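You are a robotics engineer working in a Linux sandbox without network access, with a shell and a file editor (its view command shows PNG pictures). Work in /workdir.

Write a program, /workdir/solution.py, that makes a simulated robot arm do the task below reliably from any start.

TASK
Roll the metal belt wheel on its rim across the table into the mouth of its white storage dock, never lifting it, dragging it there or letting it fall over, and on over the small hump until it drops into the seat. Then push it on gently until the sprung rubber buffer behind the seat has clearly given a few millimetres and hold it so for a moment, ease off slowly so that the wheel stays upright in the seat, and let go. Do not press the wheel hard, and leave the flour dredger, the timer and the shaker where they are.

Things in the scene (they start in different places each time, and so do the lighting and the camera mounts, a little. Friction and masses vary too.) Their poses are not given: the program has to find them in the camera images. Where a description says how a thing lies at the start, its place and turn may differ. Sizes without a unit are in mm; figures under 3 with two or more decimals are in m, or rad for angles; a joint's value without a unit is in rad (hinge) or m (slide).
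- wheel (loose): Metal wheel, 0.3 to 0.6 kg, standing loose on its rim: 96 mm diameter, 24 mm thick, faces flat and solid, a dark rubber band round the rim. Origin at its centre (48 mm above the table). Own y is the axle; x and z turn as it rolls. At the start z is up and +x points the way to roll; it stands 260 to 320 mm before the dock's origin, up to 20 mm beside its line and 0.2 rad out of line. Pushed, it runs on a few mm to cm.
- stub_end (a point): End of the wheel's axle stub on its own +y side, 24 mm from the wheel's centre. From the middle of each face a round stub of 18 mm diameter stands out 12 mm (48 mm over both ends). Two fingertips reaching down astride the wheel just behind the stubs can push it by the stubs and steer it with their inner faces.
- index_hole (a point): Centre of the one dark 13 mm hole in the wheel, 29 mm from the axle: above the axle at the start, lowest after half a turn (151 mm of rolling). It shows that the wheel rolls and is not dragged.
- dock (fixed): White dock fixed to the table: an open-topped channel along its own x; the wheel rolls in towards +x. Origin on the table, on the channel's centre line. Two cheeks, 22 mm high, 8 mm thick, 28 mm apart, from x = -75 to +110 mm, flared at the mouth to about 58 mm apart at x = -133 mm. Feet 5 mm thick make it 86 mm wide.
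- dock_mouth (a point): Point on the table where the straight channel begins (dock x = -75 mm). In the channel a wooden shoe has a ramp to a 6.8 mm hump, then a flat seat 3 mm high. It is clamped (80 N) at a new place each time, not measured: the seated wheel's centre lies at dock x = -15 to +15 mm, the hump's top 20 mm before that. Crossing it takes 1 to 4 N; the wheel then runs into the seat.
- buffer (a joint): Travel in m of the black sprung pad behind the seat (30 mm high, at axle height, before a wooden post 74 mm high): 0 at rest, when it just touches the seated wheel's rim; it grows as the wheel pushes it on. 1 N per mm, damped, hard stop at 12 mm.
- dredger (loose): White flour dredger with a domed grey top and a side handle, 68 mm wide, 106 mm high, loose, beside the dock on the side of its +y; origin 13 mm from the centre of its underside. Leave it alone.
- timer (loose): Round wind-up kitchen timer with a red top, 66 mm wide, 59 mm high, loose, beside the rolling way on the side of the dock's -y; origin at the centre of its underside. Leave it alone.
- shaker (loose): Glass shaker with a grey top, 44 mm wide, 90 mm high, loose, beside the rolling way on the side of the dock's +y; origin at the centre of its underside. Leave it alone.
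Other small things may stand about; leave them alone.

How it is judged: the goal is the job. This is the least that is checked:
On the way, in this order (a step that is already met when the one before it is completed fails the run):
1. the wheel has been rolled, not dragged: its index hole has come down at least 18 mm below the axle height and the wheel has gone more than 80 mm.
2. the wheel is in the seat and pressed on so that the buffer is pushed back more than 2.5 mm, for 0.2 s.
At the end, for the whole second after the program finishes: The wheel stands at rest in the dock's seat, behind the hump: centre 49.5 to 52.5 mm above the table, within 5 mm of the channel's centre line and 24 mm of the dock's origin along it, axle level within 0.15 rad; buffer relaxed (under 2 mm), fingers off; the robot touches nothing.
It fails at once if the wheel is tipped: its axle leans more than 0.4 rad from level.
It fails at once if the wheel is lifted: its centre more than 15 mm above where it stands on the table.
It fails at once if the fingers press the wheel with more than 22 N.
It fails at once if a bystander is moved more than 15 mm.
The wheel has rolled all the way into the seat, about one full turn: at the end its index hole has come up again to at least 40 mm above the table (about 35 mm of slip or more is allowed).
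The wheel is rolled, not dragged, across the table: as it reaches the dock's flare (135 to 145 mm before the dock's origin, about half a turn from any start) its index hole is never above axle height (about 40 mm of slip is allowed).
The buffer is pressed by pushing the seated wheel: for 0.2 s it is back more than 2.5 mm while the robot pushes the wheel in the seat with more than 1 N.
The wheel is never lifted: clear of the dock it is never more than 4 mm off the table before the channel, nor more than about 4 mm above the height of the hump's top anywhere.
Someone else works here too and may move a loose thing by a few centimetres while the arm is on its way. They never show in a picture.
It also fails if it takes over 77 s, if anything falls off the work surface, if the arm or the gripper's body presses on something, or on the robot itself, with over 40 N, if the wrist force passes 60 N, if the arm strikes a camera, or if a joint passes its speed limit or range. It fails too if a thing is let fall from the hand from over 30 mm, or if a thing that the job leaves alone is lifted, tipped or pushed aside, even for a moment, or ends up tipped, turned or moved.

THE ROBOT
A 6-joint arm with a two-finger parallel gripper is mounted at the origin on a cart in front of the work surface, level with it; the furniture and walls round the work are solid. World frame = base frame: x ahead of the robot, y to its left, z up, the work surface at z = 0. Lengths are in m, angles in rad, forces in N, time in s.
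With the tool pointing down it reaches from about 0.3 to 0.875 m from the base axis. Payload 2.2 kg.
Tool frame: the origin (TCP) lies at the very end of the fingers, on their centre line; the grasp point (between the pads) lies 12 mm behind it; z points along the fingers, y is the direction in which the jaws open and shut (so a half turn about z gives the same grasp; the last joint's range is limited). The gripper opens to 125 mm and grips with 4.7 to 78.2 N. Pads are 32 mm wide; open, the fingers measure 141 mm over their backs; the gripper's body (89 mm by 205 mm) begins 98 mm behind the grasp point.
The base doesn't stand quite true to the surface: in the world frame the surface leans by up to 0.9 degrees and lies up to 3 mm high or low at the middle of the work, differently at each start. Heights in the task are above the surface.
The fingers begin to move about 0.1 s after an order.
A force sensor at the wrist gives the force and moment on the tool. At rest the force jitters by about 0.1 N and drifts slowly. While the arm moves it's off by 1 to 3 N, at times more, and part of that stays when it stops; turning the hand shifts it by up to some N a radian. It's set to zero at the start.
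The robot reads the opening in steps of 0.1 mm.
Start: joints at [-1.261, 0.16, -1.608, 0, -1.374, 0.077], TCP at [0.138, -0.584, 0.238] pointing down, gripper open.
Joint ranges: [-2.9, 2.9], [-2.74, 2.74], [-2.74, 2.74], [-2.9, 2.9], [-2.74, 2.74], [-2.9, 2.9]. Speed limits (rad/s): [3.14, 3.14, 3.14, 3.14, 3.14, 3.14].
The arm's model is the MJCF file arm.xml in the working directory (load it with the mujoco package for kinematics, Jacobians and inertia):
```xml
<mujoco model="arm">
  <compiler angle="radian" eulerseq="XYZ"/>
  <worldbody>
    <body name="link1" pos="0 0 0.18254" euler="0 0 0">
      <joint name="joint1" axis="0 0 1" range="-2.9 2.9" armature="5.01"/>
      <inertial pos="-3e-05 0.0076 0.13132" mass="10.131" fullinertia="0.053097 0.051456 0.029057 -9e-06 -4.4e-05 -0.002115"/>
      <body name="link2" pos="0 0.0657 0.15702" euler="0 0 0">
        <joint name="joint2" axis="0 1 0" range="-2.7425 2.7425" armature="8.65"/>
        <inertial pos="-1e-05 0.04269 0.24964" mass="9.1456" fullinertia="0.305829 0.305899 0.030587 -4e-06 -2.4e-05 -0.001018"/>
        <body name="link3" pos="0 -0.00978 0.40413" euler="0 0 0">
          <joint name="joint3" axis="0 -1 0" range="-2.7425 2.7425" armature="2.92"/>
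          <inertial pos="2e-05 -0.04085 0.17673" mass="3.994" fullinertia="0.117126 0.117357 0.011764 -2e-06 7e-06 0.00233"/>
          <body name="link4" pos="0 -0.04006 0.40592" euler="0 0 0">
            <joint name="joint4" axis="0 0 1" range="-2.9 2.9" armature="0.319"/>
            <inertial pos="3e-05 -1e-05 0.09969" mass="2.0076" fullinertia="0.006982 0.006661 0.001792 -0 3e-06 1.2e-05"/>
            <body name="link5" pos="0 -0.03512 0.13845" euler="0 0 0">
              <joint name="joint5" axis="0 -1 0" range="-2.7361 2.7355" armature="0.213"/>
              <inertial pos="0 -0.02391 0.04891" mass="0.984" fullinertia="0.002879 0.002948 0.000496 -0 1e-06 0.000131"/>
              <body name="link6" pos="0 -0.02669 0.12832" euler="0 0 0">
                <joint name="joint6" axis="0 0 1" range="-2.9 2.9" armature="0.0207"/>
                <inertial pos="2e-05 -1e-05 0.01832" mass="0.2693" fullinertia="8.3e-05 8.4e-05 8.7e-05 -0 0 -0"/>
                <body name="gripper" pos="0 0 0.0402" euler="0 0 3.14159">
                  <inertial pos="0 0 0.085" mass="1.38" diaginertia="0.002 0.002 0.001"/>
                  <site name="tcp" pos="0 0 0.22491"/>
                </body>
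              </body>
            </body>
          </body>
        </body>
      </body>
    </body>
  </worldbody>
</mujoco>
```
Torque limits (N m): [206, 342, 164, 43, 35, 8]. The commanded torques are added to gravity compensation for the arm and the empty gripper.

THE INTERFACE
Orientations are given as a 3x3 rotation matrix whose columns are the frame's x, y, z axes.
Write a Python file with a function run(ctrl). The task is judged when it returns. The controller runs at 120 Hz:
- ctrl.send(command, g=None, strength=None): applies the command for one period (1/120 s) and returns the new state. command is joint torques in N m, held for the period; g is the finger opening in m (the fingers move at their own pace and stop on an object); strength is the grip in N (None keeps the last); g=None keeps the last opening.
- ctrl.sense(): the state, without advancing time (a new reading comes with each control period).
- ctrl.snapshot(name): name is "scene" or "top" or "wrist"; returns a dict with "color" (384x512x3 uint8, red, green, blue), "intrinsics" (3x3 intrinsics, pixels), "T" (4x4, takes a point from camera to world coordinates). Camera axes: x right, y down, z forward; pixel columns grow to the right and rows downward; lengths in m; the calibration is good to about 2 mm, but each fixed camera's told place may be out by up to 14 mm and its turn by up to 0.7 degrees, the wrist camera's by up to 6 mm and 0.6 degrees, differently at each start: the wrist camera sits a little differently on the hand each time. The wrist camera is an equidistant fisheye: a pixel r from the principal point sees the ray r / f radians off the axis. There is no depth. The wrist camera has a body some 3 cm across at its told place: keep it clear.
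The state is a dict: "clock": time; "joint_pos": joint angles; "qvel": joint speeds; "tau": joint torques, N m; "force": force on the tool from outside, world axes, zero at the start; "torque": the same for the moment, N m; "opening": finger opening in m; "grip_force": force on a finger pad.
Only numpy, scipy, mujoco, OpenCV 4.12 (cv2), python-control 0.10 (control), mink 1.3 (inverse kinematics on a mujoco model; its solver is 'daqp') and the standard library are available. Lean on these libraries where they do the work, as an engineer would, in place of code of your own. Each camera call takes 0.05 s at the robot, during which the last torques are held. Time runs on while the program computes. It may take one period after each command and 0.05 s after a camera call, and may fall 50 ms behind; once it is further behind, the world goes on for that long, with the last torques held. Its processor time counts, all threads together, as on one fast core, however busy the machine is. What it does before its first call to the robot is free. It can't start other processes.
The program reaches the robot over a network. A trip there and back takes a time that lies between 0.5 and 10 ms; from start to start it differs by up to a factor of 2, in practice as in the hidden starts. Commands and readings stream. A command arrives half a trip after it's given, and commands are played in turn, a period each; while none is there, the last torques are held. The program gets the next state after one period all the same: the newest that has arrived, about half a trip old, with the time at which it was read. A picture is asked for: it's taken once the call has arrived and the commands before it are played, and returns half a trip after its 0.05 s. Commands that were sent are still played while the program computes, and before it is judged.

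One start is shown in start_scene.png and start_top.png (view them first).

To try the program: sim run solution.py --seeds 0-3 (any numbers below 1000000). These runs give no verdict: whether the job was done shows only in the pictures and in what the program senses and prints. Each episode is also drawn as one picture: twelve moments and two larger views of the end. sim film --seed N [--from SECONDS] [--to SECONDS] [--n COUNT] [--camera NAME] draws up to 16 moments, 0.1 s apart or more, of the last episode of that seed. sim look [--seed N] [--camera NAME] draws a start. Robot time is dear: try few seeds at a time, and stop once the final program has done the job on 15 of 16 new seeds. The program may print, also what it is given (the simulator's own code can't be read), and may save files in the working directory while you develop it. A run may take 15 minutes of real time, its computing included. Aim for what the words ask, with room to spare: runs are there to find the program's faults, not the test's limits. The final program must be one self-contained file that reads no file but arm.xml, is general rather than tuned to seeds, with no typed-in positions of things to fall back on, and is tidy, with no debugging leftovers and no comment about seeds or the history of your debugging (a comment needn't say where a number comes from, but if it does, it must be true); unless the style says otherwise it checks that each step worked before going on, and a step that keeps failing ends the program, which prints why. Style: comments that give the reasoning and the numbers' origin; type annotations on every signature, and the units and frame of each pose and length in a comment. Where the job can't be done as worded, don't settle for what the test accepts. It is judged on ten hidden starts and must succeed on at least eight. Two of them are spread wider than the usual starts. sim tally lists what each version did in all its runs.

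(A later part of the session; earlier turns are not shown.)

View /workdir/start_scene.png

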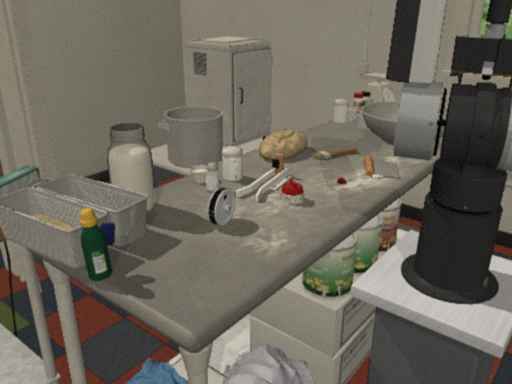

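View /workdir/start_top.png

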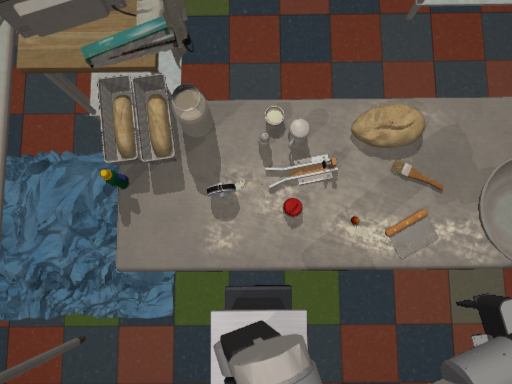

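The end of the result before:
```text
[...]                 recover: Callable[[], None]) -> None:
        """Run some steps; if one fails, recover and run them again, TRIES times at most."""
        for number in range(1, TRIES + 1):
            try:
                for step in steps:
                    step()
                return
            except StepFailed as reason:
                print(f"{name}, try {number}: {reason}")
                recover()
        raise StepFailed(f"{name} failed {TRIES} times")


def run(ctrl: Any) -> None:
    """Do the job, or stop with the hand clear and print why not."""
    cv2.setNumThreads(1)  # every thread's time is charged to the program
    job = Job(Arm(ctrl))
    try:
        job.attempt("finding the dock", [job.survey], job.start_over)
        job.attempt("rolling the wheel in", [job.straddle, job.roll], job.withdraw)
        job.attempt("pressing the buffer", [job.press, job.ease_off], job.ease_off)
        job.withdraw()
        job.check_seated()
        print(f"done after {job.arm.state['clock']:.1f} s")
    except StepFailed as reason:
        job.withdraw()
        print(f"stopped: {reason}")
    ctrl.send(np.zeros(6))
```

```bash
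cd /workdir; cat > dev/still.py <<'E'
import numpy as np,cv2
def run(ctrl):
    a=ctrl.snapshot('top')['color']
    for i in range(600): ctrl.send(np.zeros(6))
    d=cv2.absdiff(a,ctrl.snapshot('top')['color']).max(2)[125:178,245:290]; print('changed pixels round the shaker, arm still:',(d>25).sum())
E
sim run dev/still.py --seeds 9; sim film --seed 130 --from 29 --to 38 --n 8 --camera wrist
```

```text
seed 9: ran (6.41 s)
  peaks (forces smoothed over 0.04 s; joint_speed as a share of its limit): {'wrist_N': 2.44, 'joint_speed': 0.03}
  printed:
    changed pixels round the shaker, arm still: 4
seed 9 drawn, picture: /workdir/pics/film_16_9.png
1 run
picture: /workdir/pics/part_0_130.png
```

View /workdir/pics/part_0_130.png

```bash
cd /workdir; cat > dev/shk.py <<'E'
import sys; sys.path.insert(0,'.')
import pickle,numpy as np,solution as S,cv2
mk=lambda p:S.Picture(*[p[k] for k in ['color','intrinsics','fisheye','world_from_camera','world_from_tool','opening']])
out=[]
for s in (5,9):
    L,P,D=pickle.load(open(f'data/s{s}.pkl','rb'));a,b=P[1]['color'],P[-1]['color']
    d=cv2.blur(cv2.absdiff(a,b).max(2).astype('f4'),(9,9));v,u={5:(183,246),9:(145,278)}[s]
    c=lambda im:cv2.resize(im[v-20:v+20,u-20:u+20,::-1],None,fx=8,fy=8,interpolation=cv2.INTER_NEAREST)
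    g=lambda im:cv2.GaussianBlur(im[v-16:v+16,u-14:u+14].mean(2).astype('f4'),(0,0),1)
    print(s,'shift px',cv2.findTransformECC(g(a),g(b),np.eye(2,3,dtype='f4'),cv2.MOTION_TRANSLATION)[1][:,2])
    W=[p for p in P if 'wheel' in p];p=min(W,key=lambda p:abs(p['wheel'][0]+.16))
    out.append(np.hstack([c(a),c(b),c(cv2.absdiff(a,b)*3),p['color'][:320,:,::-1]]))
cv2.imwrite('m.png',np.vstack(out))
E
python dev/shk.py
```

View /workdir/m.png

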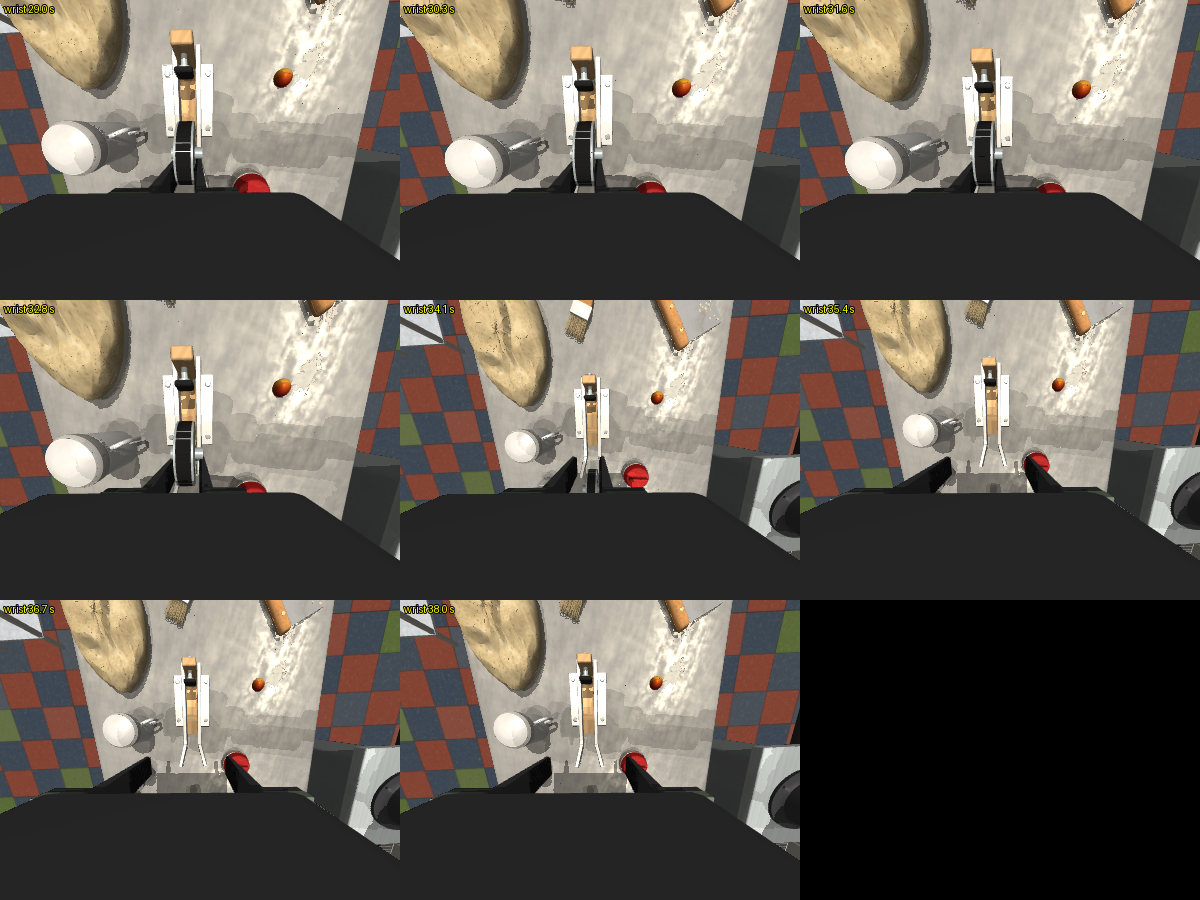

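```text
5 shift px [0.33870906 0.06405905]
9 shift px [0.18729068 0.04309396]
```

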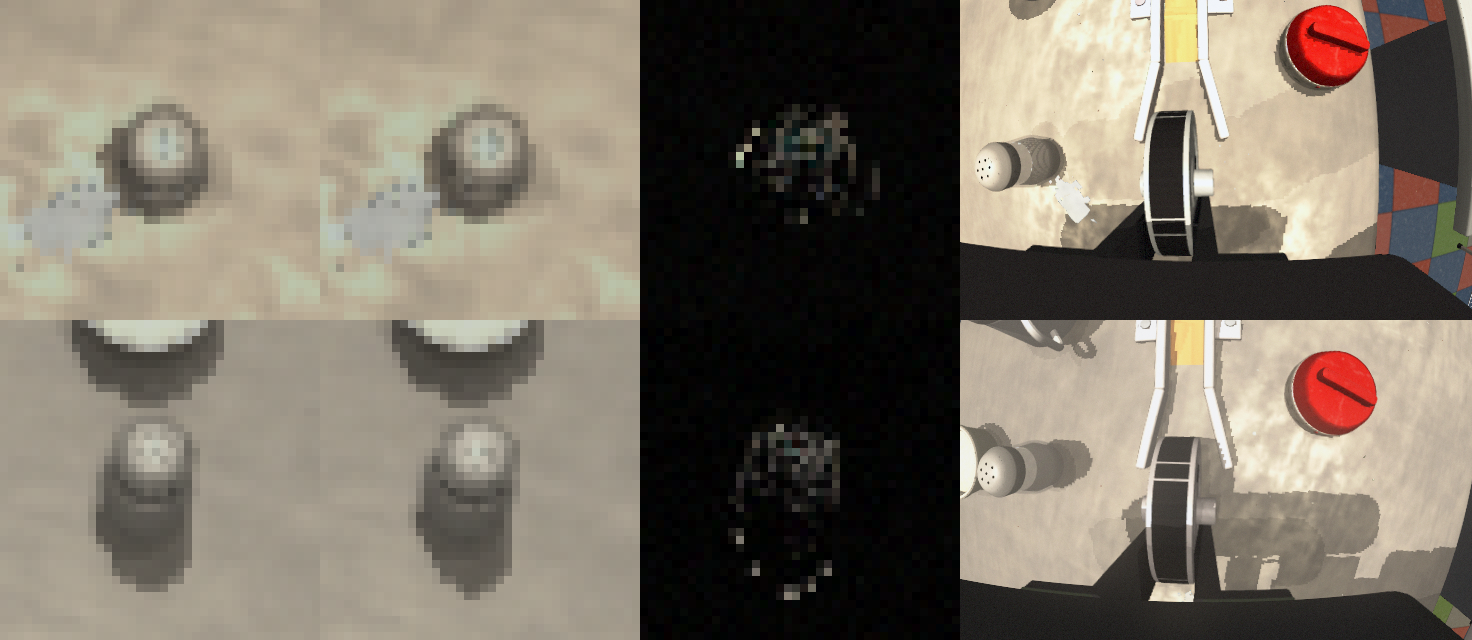

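```bash
cd /workdir; cat > dev/shk2.py <<'E'
import sys; sys.path.insert(0,'.')
import pickle,numpy as np,solution as S,cv2
mk=lambda p:S.Picture(*[p[k] for k in ['color','intrinsics','fisheye','world_from_camera','world_from_tool','opening']])
out=[]
for s,(v,u) in {5:(181.5,246.5),9:(141.5,277)}.items():
    L,P,D=pickle.load(open(f'data/s{s}.pkl','rb'));t=P[1];r=t['world_from_camera'][:3,:3]@np.linalg.solve(t['intrinsics'],[u,v,1]);o=t['world_from_camera'][:3,3];c=o+r*(.088-o[2])/r[2]
    x,y=S.grid((-.035,.035),(-.035,.035),.0003);row=[]
    for tt in (4,7,9,11,13,17,20,23,25):
        p=min(P[2:-1],key=lambda p:abs(p['t']-tt));pic=mk(p).corrected(np.linalg.inv(p['mc'])@P[-1]['mc'])
        im=pic.colours_at(np.dstack([x,y,0*x])+c).astype('uint8')[...,::-1].copy();cv2.putText(im,'%.1f'%p['t'],(5,20),0,.7,(0,0,255),2);row.append(im)
    out.append(np.hstack(row))
cv2.imwrite('m.png',np.vstack(out))
E
python dev/shk2.py
```

View /workdir/m.png

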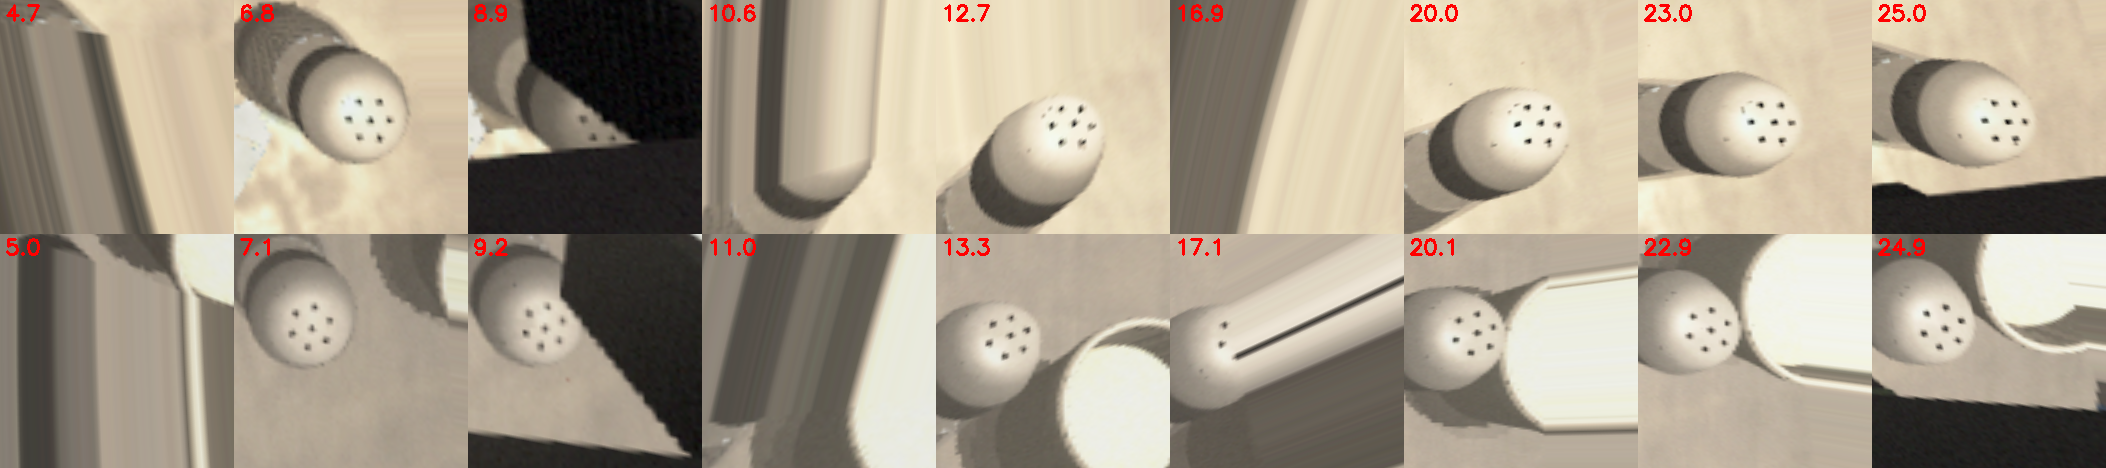

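```bash
cd /workdir; python - <<'E'
s=open('solution.py').read()
def rep(a,b):
    global s
    assert s.count(a)==1,(s.count(a),a); s=s.replace(a,b)
rep("The buffer is pressed by force, and its travel is checked by sight.","The buffer's travel is watched too, with the wrist force as a cap.")
rep('''        black[picture.hidden(transform(camera_from_plane, cells.reshape(-1, 3))).reshape(x.shape)] = 0
''','''        hidden = picture.hidden(transform(camera_from_plane, cells.reshape(-1, 3)))
        black[hidden.reshape(x.shape)] = 0
''')
rep('''    def check_seated(''','''    def back_out(self) -> None:
        """Let the wheel down the ramp before withdrawing, or it would roll far away."""
        arm = self.arm
        arm.force_limit = np.inf  # this is the way to less force
        climbed = arm.place[0] - (self.seat - SHOE_TO_SEAT - 0.005)
        if climbed > 0 and arm.place[2] < WHEEL_RADIUS:
            arm.glide(np.array([-HUMP_SPEED, 0, 0, 0]), climbed / HUMP_SPEED)
            arm.glide(np.zeros(4), 0.3)
            self.wheel[0] = arm.place[0]
        self.withdraw()

    def check_seated(''')
rep("[job.straddle, job.roll], job.withdraw)","[job.straddle, job.roll], job.back_out)")
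rep('''    # Dry (N m) and viscous (N m s) joint friction: a little under what test moves showed,
    # since making up for too much of it would set the joints hunting.''','''    # Dry (N m) and viscous (N m s) joint friction, after test moves. The dry part is 85%
    # of what they showed, since making up for too much would set the joints hunting.''')
rep("damp every mode by 0.25 of critical or more","give every mode at least about 0.25 of critical damping")
rep('''    # On a model of that, these gains give every mode at least about 0.25 of critical damping.''','''    # On a model of that, these gains leave the least damped mode about 0.25 of critical.''')
rep('''        """Measure the wheel between the fingers; the hand's place in the same picture."""
''','''        """Measure the wheel between the fingers, and check that it is upright and rolling.

        It is sought where the hand has pushed it, or at least_x (dock x, m) if that is
        further on. Returns the hand's place when the picture was taken.
        """
''')
rep("        drive, cycle = 0.2, 0.25  # s: driving between pictures, and with the picture\n        hand, lost = arm.place, 0\n","        drive, cycle = 0.2, 0.25  # s: driving between pictures, and with the picture\n        hand, lost = arm.place, 0\n        # Steer by sight until 6 mm short of the hump's top, slowing down for the ramp.\n")
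rep("""        A wheel cannot move sideways,""","""        hand is the hand's place when the wheel was last measured.
        A wheel cannot move sideways,""")
rep('''    angles, y = grid((0.2 - MARK''','''    # One pitch of the band, facing the camera; y runs across it, in wheel radii.
    angles, y = grid((0.2 - MARK''')
rep('''        arm.move([self.rest_x - 0.003, self.wheel[1]''','''        # Zero the force sensor 3 mm short of the stubs, since moving has shifted it.
        arm.move([self.rest_x - 0.003, self.wheel[1]''')
rep('''        arm.move(np.r_[self.wheel[:2] - [0.03, 0], LOOK''','''        # Staying 30 mm back keeps the whole wheel in the camera's view, clear of the hand.
        arm.move(np.r_[self.wheel[:2] - [0.03, 0], LOOK''')
rep("        if travel < 0.0033 or push < 3.0:\n","        if travel < 0.0033 or push < 3.0:  # well over the 2.5 mm and 1 N that are the least\n")
rep("        self.force_zero = np.zeros(3)\n","        self.force_zero = np.zeros(3)  # the reading with nothing touching, world axes, N\n")
rep("        self.place = np.zeros(4)\n","        self.place = np.zeros(4)  # ordered; m and rad\n")
rep('''    if shares.min() < 0.5:
''','''    if shares.min() < 0.5:  # shadows and flour cost a good fit up to a quarter of its points
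''')
rep('''    """Find the dock and its seat, and calibrate''','''    """Find the dock and its seat, and calibrate''')
rep("    if score < 0.7:\n","    if score < 0.7:  # start pictures score 0.9 to 1.4\n")
rep('''  wheel   origin at its centre, y the axle, x the way it rolls (it does not spin).
''','''  wheel   origin at its centre, y the axle, x the way it rolls (it does not spin).
  camera  x right, y down, z forward.
''')
open('solution.py','w').write(s)
E
awk 'length>100{print FILENAME": "FNR}' solution.py; (cat solution.py; echo MODE=1; cat dev/fault.txt) > dev/f1.py; sim run dev/f1.py --seeds 130
```

```text
seed 130: ran (76.53 s, 0.24 s of it while the program computed)
  peaks (forces smoothed over 0.04 s; joint_speed as a share of its limit): {'wrist_N': 12.01, 'joint_speed': 0.61}
  printed:
    dock at [ 6.124e-01 -2.694e-01 -4.000e-04] m, yaw -1.607 rad; seat at 8.8 mm
    astride the wheel at [-292.7  -19.3] mm, 0.087 rad out of line
    rolling the wheel in, try 1: injected on the ramp
    astride the wheel at [-54.2   0.3] mm, -0.003 rad out of line
    seated at [ 8.2 -0.1 50. ] mm after 322 mm, with -4 mm of slip
    pressing the buffer, try 1: injected in the press
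    pressed 4.6 mm with 7.8 N
    left at [ 7.9  0.1 48.3] mm, leaning -0.002 rad
    done after 75.2 s
seed 130 drawn, picture: /workdir/pics/film_17_130.png
1 run
```

```bash
cd /workdir; sim run solution.py --seeds 2000-2007 | grep -v drawn
```

```text
seed 2000: ran (51.75 s, 0.28 s of it while the program computed)
  peaks (forces smoothed over 0.04 s; joint_speed as a share of its limit): {'wrist_N': 11.89, 'joint_speed': 0.62}
  printed:
    dock at [ 0.5871 -0.1543  0.0015] m, yaw -1.568 rad; seat at 4.8 mm
    astride the wheel at [-304.3   18.5] mm, 0.014 rad out of line
    seated at [ 4.9  0.3 52.2] mm after 311 mm, with -4 mm of slip
    pressed 4.8 mm with 8.4 N
    left at [ 5.   0.5 52.1] mm, leaning 0.002 rad
    done after 50.4 s
seed 2001: ran (51.71 s, 0.23 s of it while the program computed)
  peaks (forces smoothed over 0.04 s; joint_speed as a share of its limit): {'wrist_N': 13.94, 'joint_speed': 0.63}
  printed:
    dock at [ 0.4708 -0.2041 -0.0012] m, yaw -1.385 rad; seat at -1.2 mm
    astride the wheel at [-299.8   20.3] mm, -0.110 rad out of line
    seated at [-1.3 -0.1 50.5] mm after 301 mm, with -2 mm of slip
    pressed 4.7 mm with 9.1 N
    left at [-1.3  0.  49.1] mm, leaning -0.009 rad
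    done after 50.4 s
seed 2002: ran (51.95 s, 0.24 s of it while the program computed)
  peaks (forces smoothed over 0.04 s; joint_speed as a share of its limit): {'wrist_N': 11.89, 'joint_speed': 0.64}
  printed:
    dock at [ 0.4751 -0.0383  0.0009] m, yaw -1.710 rad; seat at 6.8 mm
    astride the wheel at [-311.    -7.1] mm, 0.161 rad out of line
    seated at [ 6.5  0.3 49.9] mm after 318 mm, with -2 mm of slip
    pressed 4.6 mm with 8.5 N
    left at [ 6.6  0.3 48.4] mm, leaning -0.007 rad
    done after 50.6 s
seed 2003: ran (52.89 s, 0.29 s of it while the program computed)
  peaks (forces smoothed over 0.04 s; joint_speed as a share of its limit): {'wrist_N': 11.99, 'joint_speed': 0.61}
  printed:
    dock at [ 0.6054 -0.2385 -0.0019] m, yaw -1.372 rad; seat at 15.3 mm
    astride the wheel at [-311.6  -12.2] mm, -0.093 rad out of line
    seated at [15.3  0.2 50.9] mm after 328 mm, with -1 mm of slip
    pressed 4.8 mm with 7.8 N
    left at [15.3  0.3 50.8] mm, leaning -0.006 rad
    done after 51.5 s
seed 2004: ran (52.52 s, 0.25 s of it while the program computed)
  peaks (forces smoothed over 0.04 s; joint_speed as a share of its limit): {'wrist_N': 12.71, 'joint_speed': 0.61}
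  printed:
    dock at [ 0.573 -0.234 -0.001] m, yaw -1.505 rad; seat at 2.3 mm
    astride the wheel at [-317.1    3.6] mm, -0.125 rad out of line
    seated at [ 2.1  0.1 51.1] mm after 319 mm, with -2 mm of slip
    pressed 5.7 mm with 8.2 N
    left at [ 2.2  0.2 49.4] mm, leaning -0.009 rad
    done after 51.1 s
seed 2005: ran (50.25 s, 0.26 s of it while the program computed)
  peaks (forces smoothed over 0.04 s; joint_speed as a share of its limit): {'wrist_N': 12.2, 'joint_speed': 0.62}
  printed:
    dock at [ 0.5938 -0.1407 -0.0032] m, yaw -1.410 rad; seat at -13.2 mm
    astride the wheel at [-284.4    1.2] mm, -0.197 rad out of line
    seated at [-13.7  -0.1  50.1] mm after 271 mm, with -2 mm of slip
    pressed 4.6 mm with 8.1 N
    left at [-13.5  -0.2  48.9] mm, leaning -0.009 rad
    done after 48.9 s
seed 2006: ran (49.74 s, 0.18 s of it while the program computed)
  peaks (forces smoothed over 0.04 s; joint_speed as a share of its limit): {'wrist_N': 12.6, 'joint_speed': 0.62}
  printed:
    dock at [ 0.5993 -0.146  -0.0034] m, yaw -1.627 rad; seat at -5.2 mm
    astride the wheel at [-262.3  -16.8] mm, 0.180 rad out of line
    seated at [-5.  -0.2 50.6] mm after 259 mm, with -1 mm of slip
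    pressed 4.9 mm with 9.1 N
    left at [-5.3 -0.1 49.5] mm, leaning -0.006 rad
    done after 48.4 s
seed 2007: ran (50.84 s, 0.28 s of it while the program computed)
  peaks (forces smoothed over 0.04 s; joint_speed as a share of its limit): {'wrist_N': 12.36, 'joint_speed': 0.62}
  printed:
    dock at [ 0.5772 -0.1252 -0.0028] m, yaw -1.506 rad; seat at -5.2 mm
    astride the wheel at [-283.4    8.6] mm, 0.070 rad out of line
    seated at [-5.6  0.2 50.4] mm after 278 mm, with -2 mm of slip
    pressed 4.9 mm with 9.3 N
    left at [-5.7  0.3 48.5] mm, leaning -0.002 rad
    done after 49.5 s
8 run
```

```bash
cd /workdir; sim run solution.py --seeds 2008-2015 | grep -v drawn; sim tally solution.py; python - <<'E'
import cv2,glob,numpy as np
ims=[]
for s in range(2000,2016):
    im=cv2.imread(glob.glob(f'pics/film_*_{s}.png')[0]); c=im[700:1000,60:540].copy(); cv2.putText(c,str(s),(5,25),0,.8,(0,255,255),2); ims.append(c)
cv2.imwrite('m.png',np.vstack([np.hstack(ims[i*4:i*4+4]) for i in range(4)]))
E
```

View /workdir/m.png

```text
seed 2008: ran (49.47 s, 0.19 s of it while the program computed)
  peaks (forces smoothed over 0.04 s; joint_speed as a share of its limit): {'wrist_N': 10.06, 'joint_speed': 0.62}
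  printed:
    dock at [ 0.5798 -0.2039 -0.0058] m, yaw -1.767 rad; seat at -6.7 mm
    astride the wheel at [-274.2    4.2] mm, -0.173 rad out of line
    seated at [-6.9  0.1 51.2] mm after 267 mm, with -0 mm of slip
    pressed 4.5 mm with 7.9 N
    left at [-7.4  0.4 49.8] mm, leaning -0.003 rad
    done after 48.1 s
seed 2009: ran (51.64 s, 0.14 s of it while the program computed)
  peaks (forces smoothed over 0.04 s; joint_speed as a share of its limit): {'wrist_N': 11.96, 'joint_speed': 0.63}
  printed:
    dock at [ 0.5527 -0.0991 -0.0024] m, yaw -1.599 rad; seat at -3.7 mm
    astride the wheel at [-309.1    7.6] mm, 0.090 rad out of line
    seated at [-4.1  0.2 50.7] mm after 305 mm, with -2 mm of slip
    pressed 4.7 mm with 8.8 N
    left at [-4.4  0.3 49.1] mm, leaning -0.008 rad
    done after 50.3 s
seed 2010: ran (51.36 s, 0.38 s of it while the program computed)
  peaks (forces smoothed over 0.04 s; joint_speed as a share of its limit): {'wrist_N': 11.37, 'joint_speed': 0.62}
  printed:
    dock at [ 0.572  -0.1883 -0.0042] m, yaw -1.676 rad; seat at 11.8 mm
    astride the wheel at [-290.     9.2] mm, -0.120 rad out of line
    seated at [11.7  0.2 51.1] mm after 302 mm, with -3 mm of slip
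    pressed 4.7 mm with 8.1 N
    left at [11.9  0.4 50.8] mm, leaning 0.003 rad
    done after 50.0 s
seed 2011: ran (51.22 s, 0.26 s of it while the program computed)
  peaks (forces smoothed over 0.04 s; joint_speed as a share of its limit): {'wrist_N': 11.82, 'joint_speed': 0.61}
  printed:
    dock at [ 0.5218 -0.3098 -0.0043] m, yaw -1.674 rad; seat at 5.3 mm
    astride the wheel at [-296.9    8.4] mm, -0.187 rad out of line
    seated at [ 5.3 -0.  50.6] mm after 303 mm, with -2 mm of slip
    pressed 4.5 mm with 8.1 N
    left at [ 5.4  0.  50.3] mm, leaning -0.008 rad
    done after 49.9 s
seed 2012: ran (50.49 s, 0.19 s of it while the program computed)
  peaks (forces smoothed over 0.04 s; joint_speed as a share of its limit): {'wrist_N': 11.2, 'joint_speed': 0.62}
  printed:
    dock at [ 5.424e-01 -2.214e-01  3.000e-04] m, yaw -1.657 rad; seat at 11.8 mm
    astride the wheel at [-271.8   -4.8] mm, -0.173 rad out of line
    seated at [11.7 -0.  50.6] mm after 284 mm, with -1 mm of slip
    pressed 4.8 mm with 8.0 N
    left at [11.5  0.1 49.8] mm, leaning -0.002 rad
    done after 49.1 s
seed 2013: ran (51.78 s, 0.3 s of it while the program computed)
  peaks (forces smoothed over 0.04 s; joint_speed as a share of its limit): {'wrist_N': 12.39, 'joint_speed': 0.61}
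  printed:
    dock at [ 5.158e-01 -2.077e-01 -1.000e-04] m, yaw -1.393 rad; seat at 10.8 mm
    astride the wheel at [-287.4    2.5] mm, 0.165 rad out of line
    seated at [10.2  0.  51.2] mm after 298 mm, with -2 mm of slip
    pressed 4.7 mm with 8.1 N
    left at [10.1 -0.  49.6] mm, leaning -0.006 rad
    done after 50.4 s
seed 2014: ran (50.09 s, 0.2 s of it while the program computed)
  peaks (forces smoothed over 0.04 s; joint_speed as a share of its limit): {'wrist_N': 10.37, 'joint_speed': 0.63}
  printed:
    dock at [ 0.5206 -0.1246 -0.0035] m, yaw -1.558 rad; seat at 9.8 mm
    astride the wheel at [-260.5    6.9] mm, 0.069 rad out of line
    seated at [ 9.6 -0.2 51.1] mm after 271 mm, with -2 mm of slip
    pressed 4.8 mm with 7.8 N
    left at [10.  -0.1 50.7] mm, leaning 0.001 rad
    done after 48.7 s
seed 2015: ran (51.28 s, 0.39 s of it while the program computed)
  peaks (forces smoothed over 0.04 s; joint_speed as a share of its limit): {'wrist_N': 10.69, 'joint_speed': 0.6}
  printed:
    dock at [ 0.5114 -0.3378  0.001 ] m, yaw -1.383 rad; seat at -9.2 mm
    astride the wheel at [-312.4    5.5] mm, -0.084 rad out of line
    seated at [-9.6  0.1 51.3] mm after 303 mm, with -3 mm of slip
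    pressed 4.3 mm with 7.6 N
    left at [-9.6  0.2 50.6] mm, leaning -0.005 rad
    done after 49.9 s
8 run
version 1, dev/p0.py: 1 runs, on seeds 0; peak wrist force 2 N, highest fall 0 mm, largest shift of a thing to be left alone 0 mm
version 2, dev/p1.py: 1 runs, on seeds 0; peak wrist force 2 N, highest fall 0 mm, largest shift of a thing to be left alone 0 mm
version 3, dev/rec.py: 1 runs, on seeds 0; peak wrist force 14 N, highest fall 0 mm, largest shift of a thing to be left alone 0 mm
version 4, dev/rec.py: 3 runs, on seeds 1-3; peak wrist force 4 N, highest fall 0 mm, largest shift of a thing to be left alone 0 mm
version 5, dev/rec.py: 3 runs, on seeds 4-6; peak wrist force 14 N, highest fall 0 mm, largest shift of a thing to be left alone 0 mm
version 6, dev/rec.py: 4 runs, on seeds 6-9; peak wrist force 15 N, highest fall 0 mm, largest shift of a thing to be left alone 0 mm
version 7, dev/f0.py: 1 runs, on seeds 145; peak wrist force 10 N, highest fall 0 mm, largest shift of a thing to be left alone 0 mm
version 8, dev/f1.py: 1 runs, on seeds 130; peak wrist force 3 N, highest fall 0 mm, largest shift of a thing to be left alone 0 mm
version 9, dev/still.py: 1 runs, on seeds 9; peak wrist force 2 N, highest fall 0 mm, largest shift of a thing to be left alone 0 mm
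version 10, dev/f1.py: 1 runs, on seeds 130; peak wrist force 12 N, highest fall 0 mm, largest shift of a thing to be left alone 0 mm
version 11, solution.py as it stands: 16 runs, on seeds 2000-2015; peak wrist force 14 N, highest fall 0 mm, largest shift of a thing to be left alone 0 mm
```

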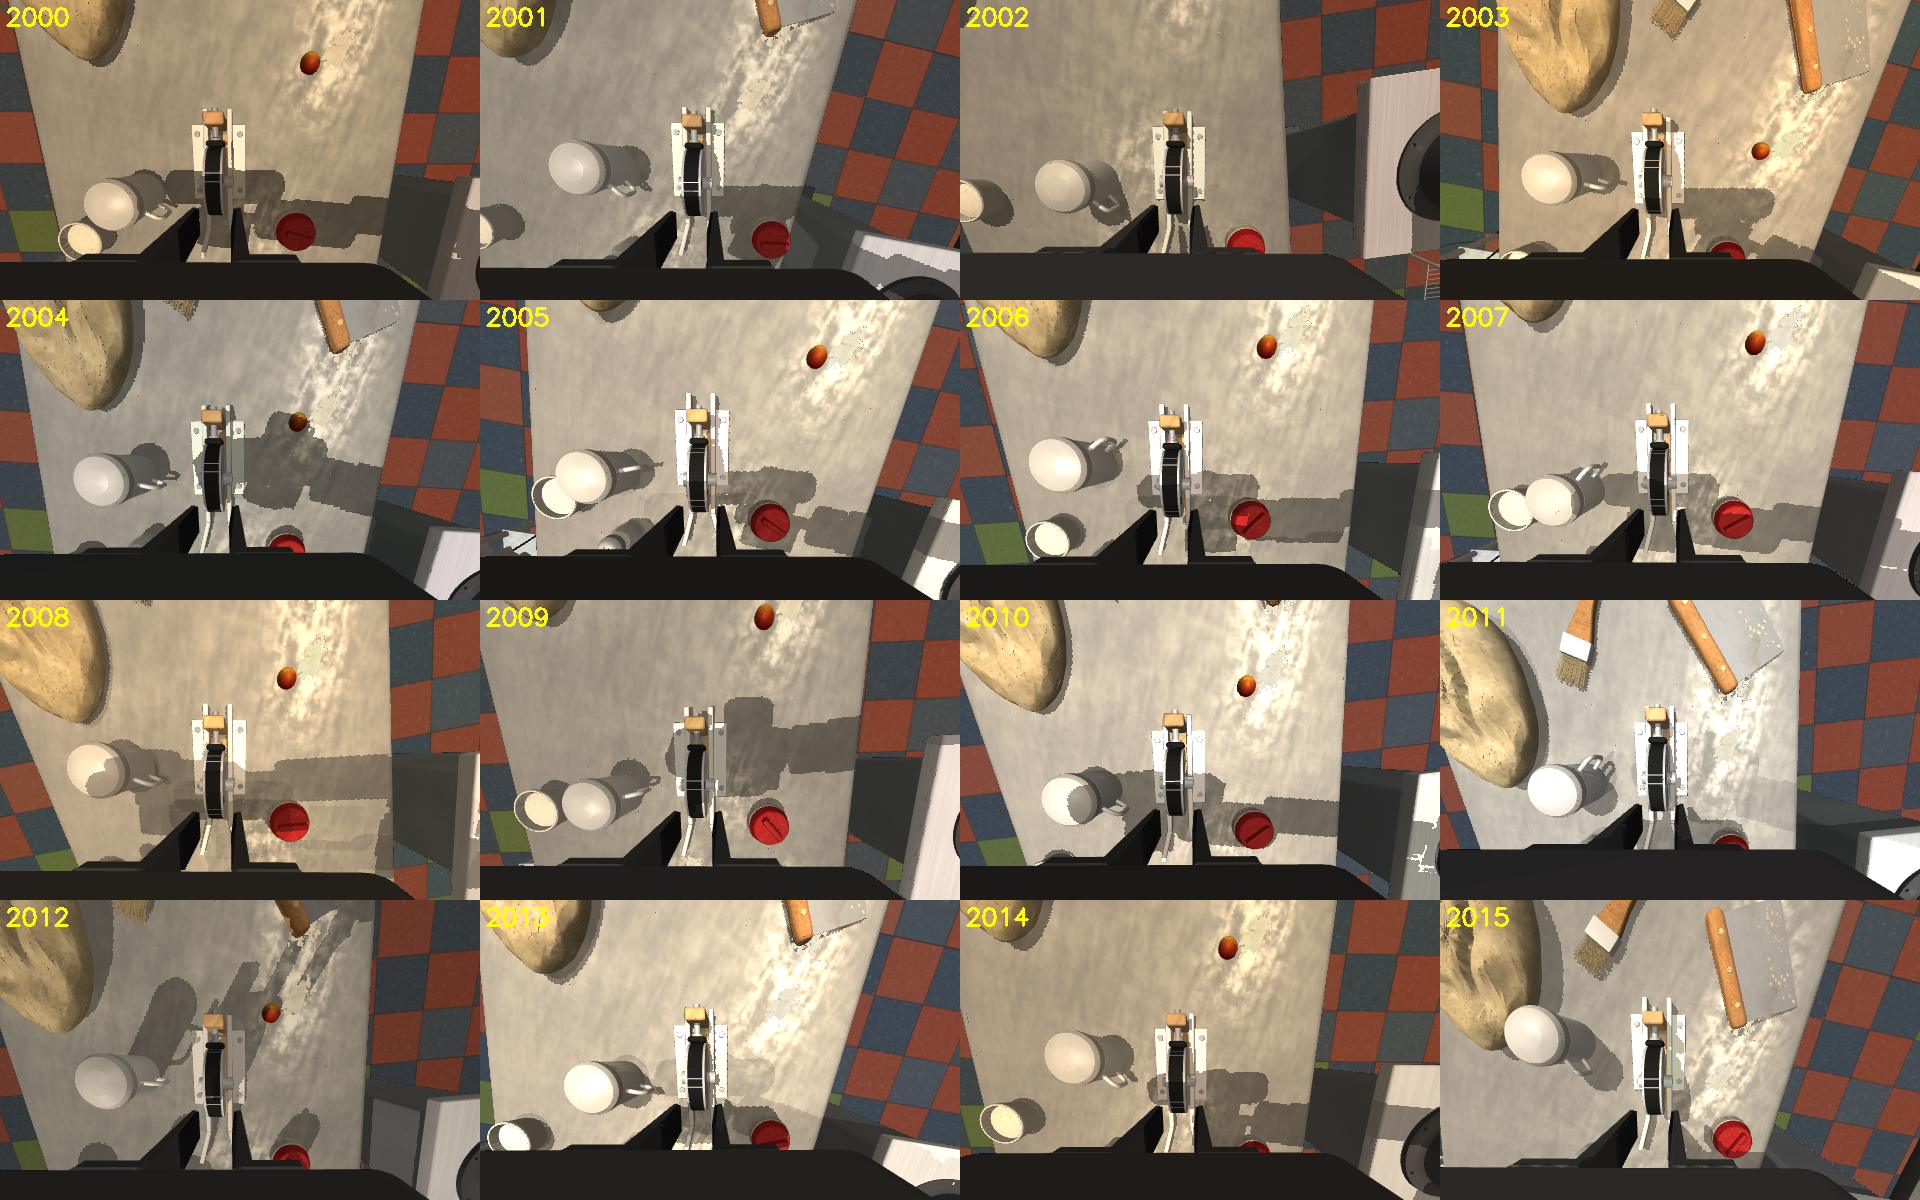

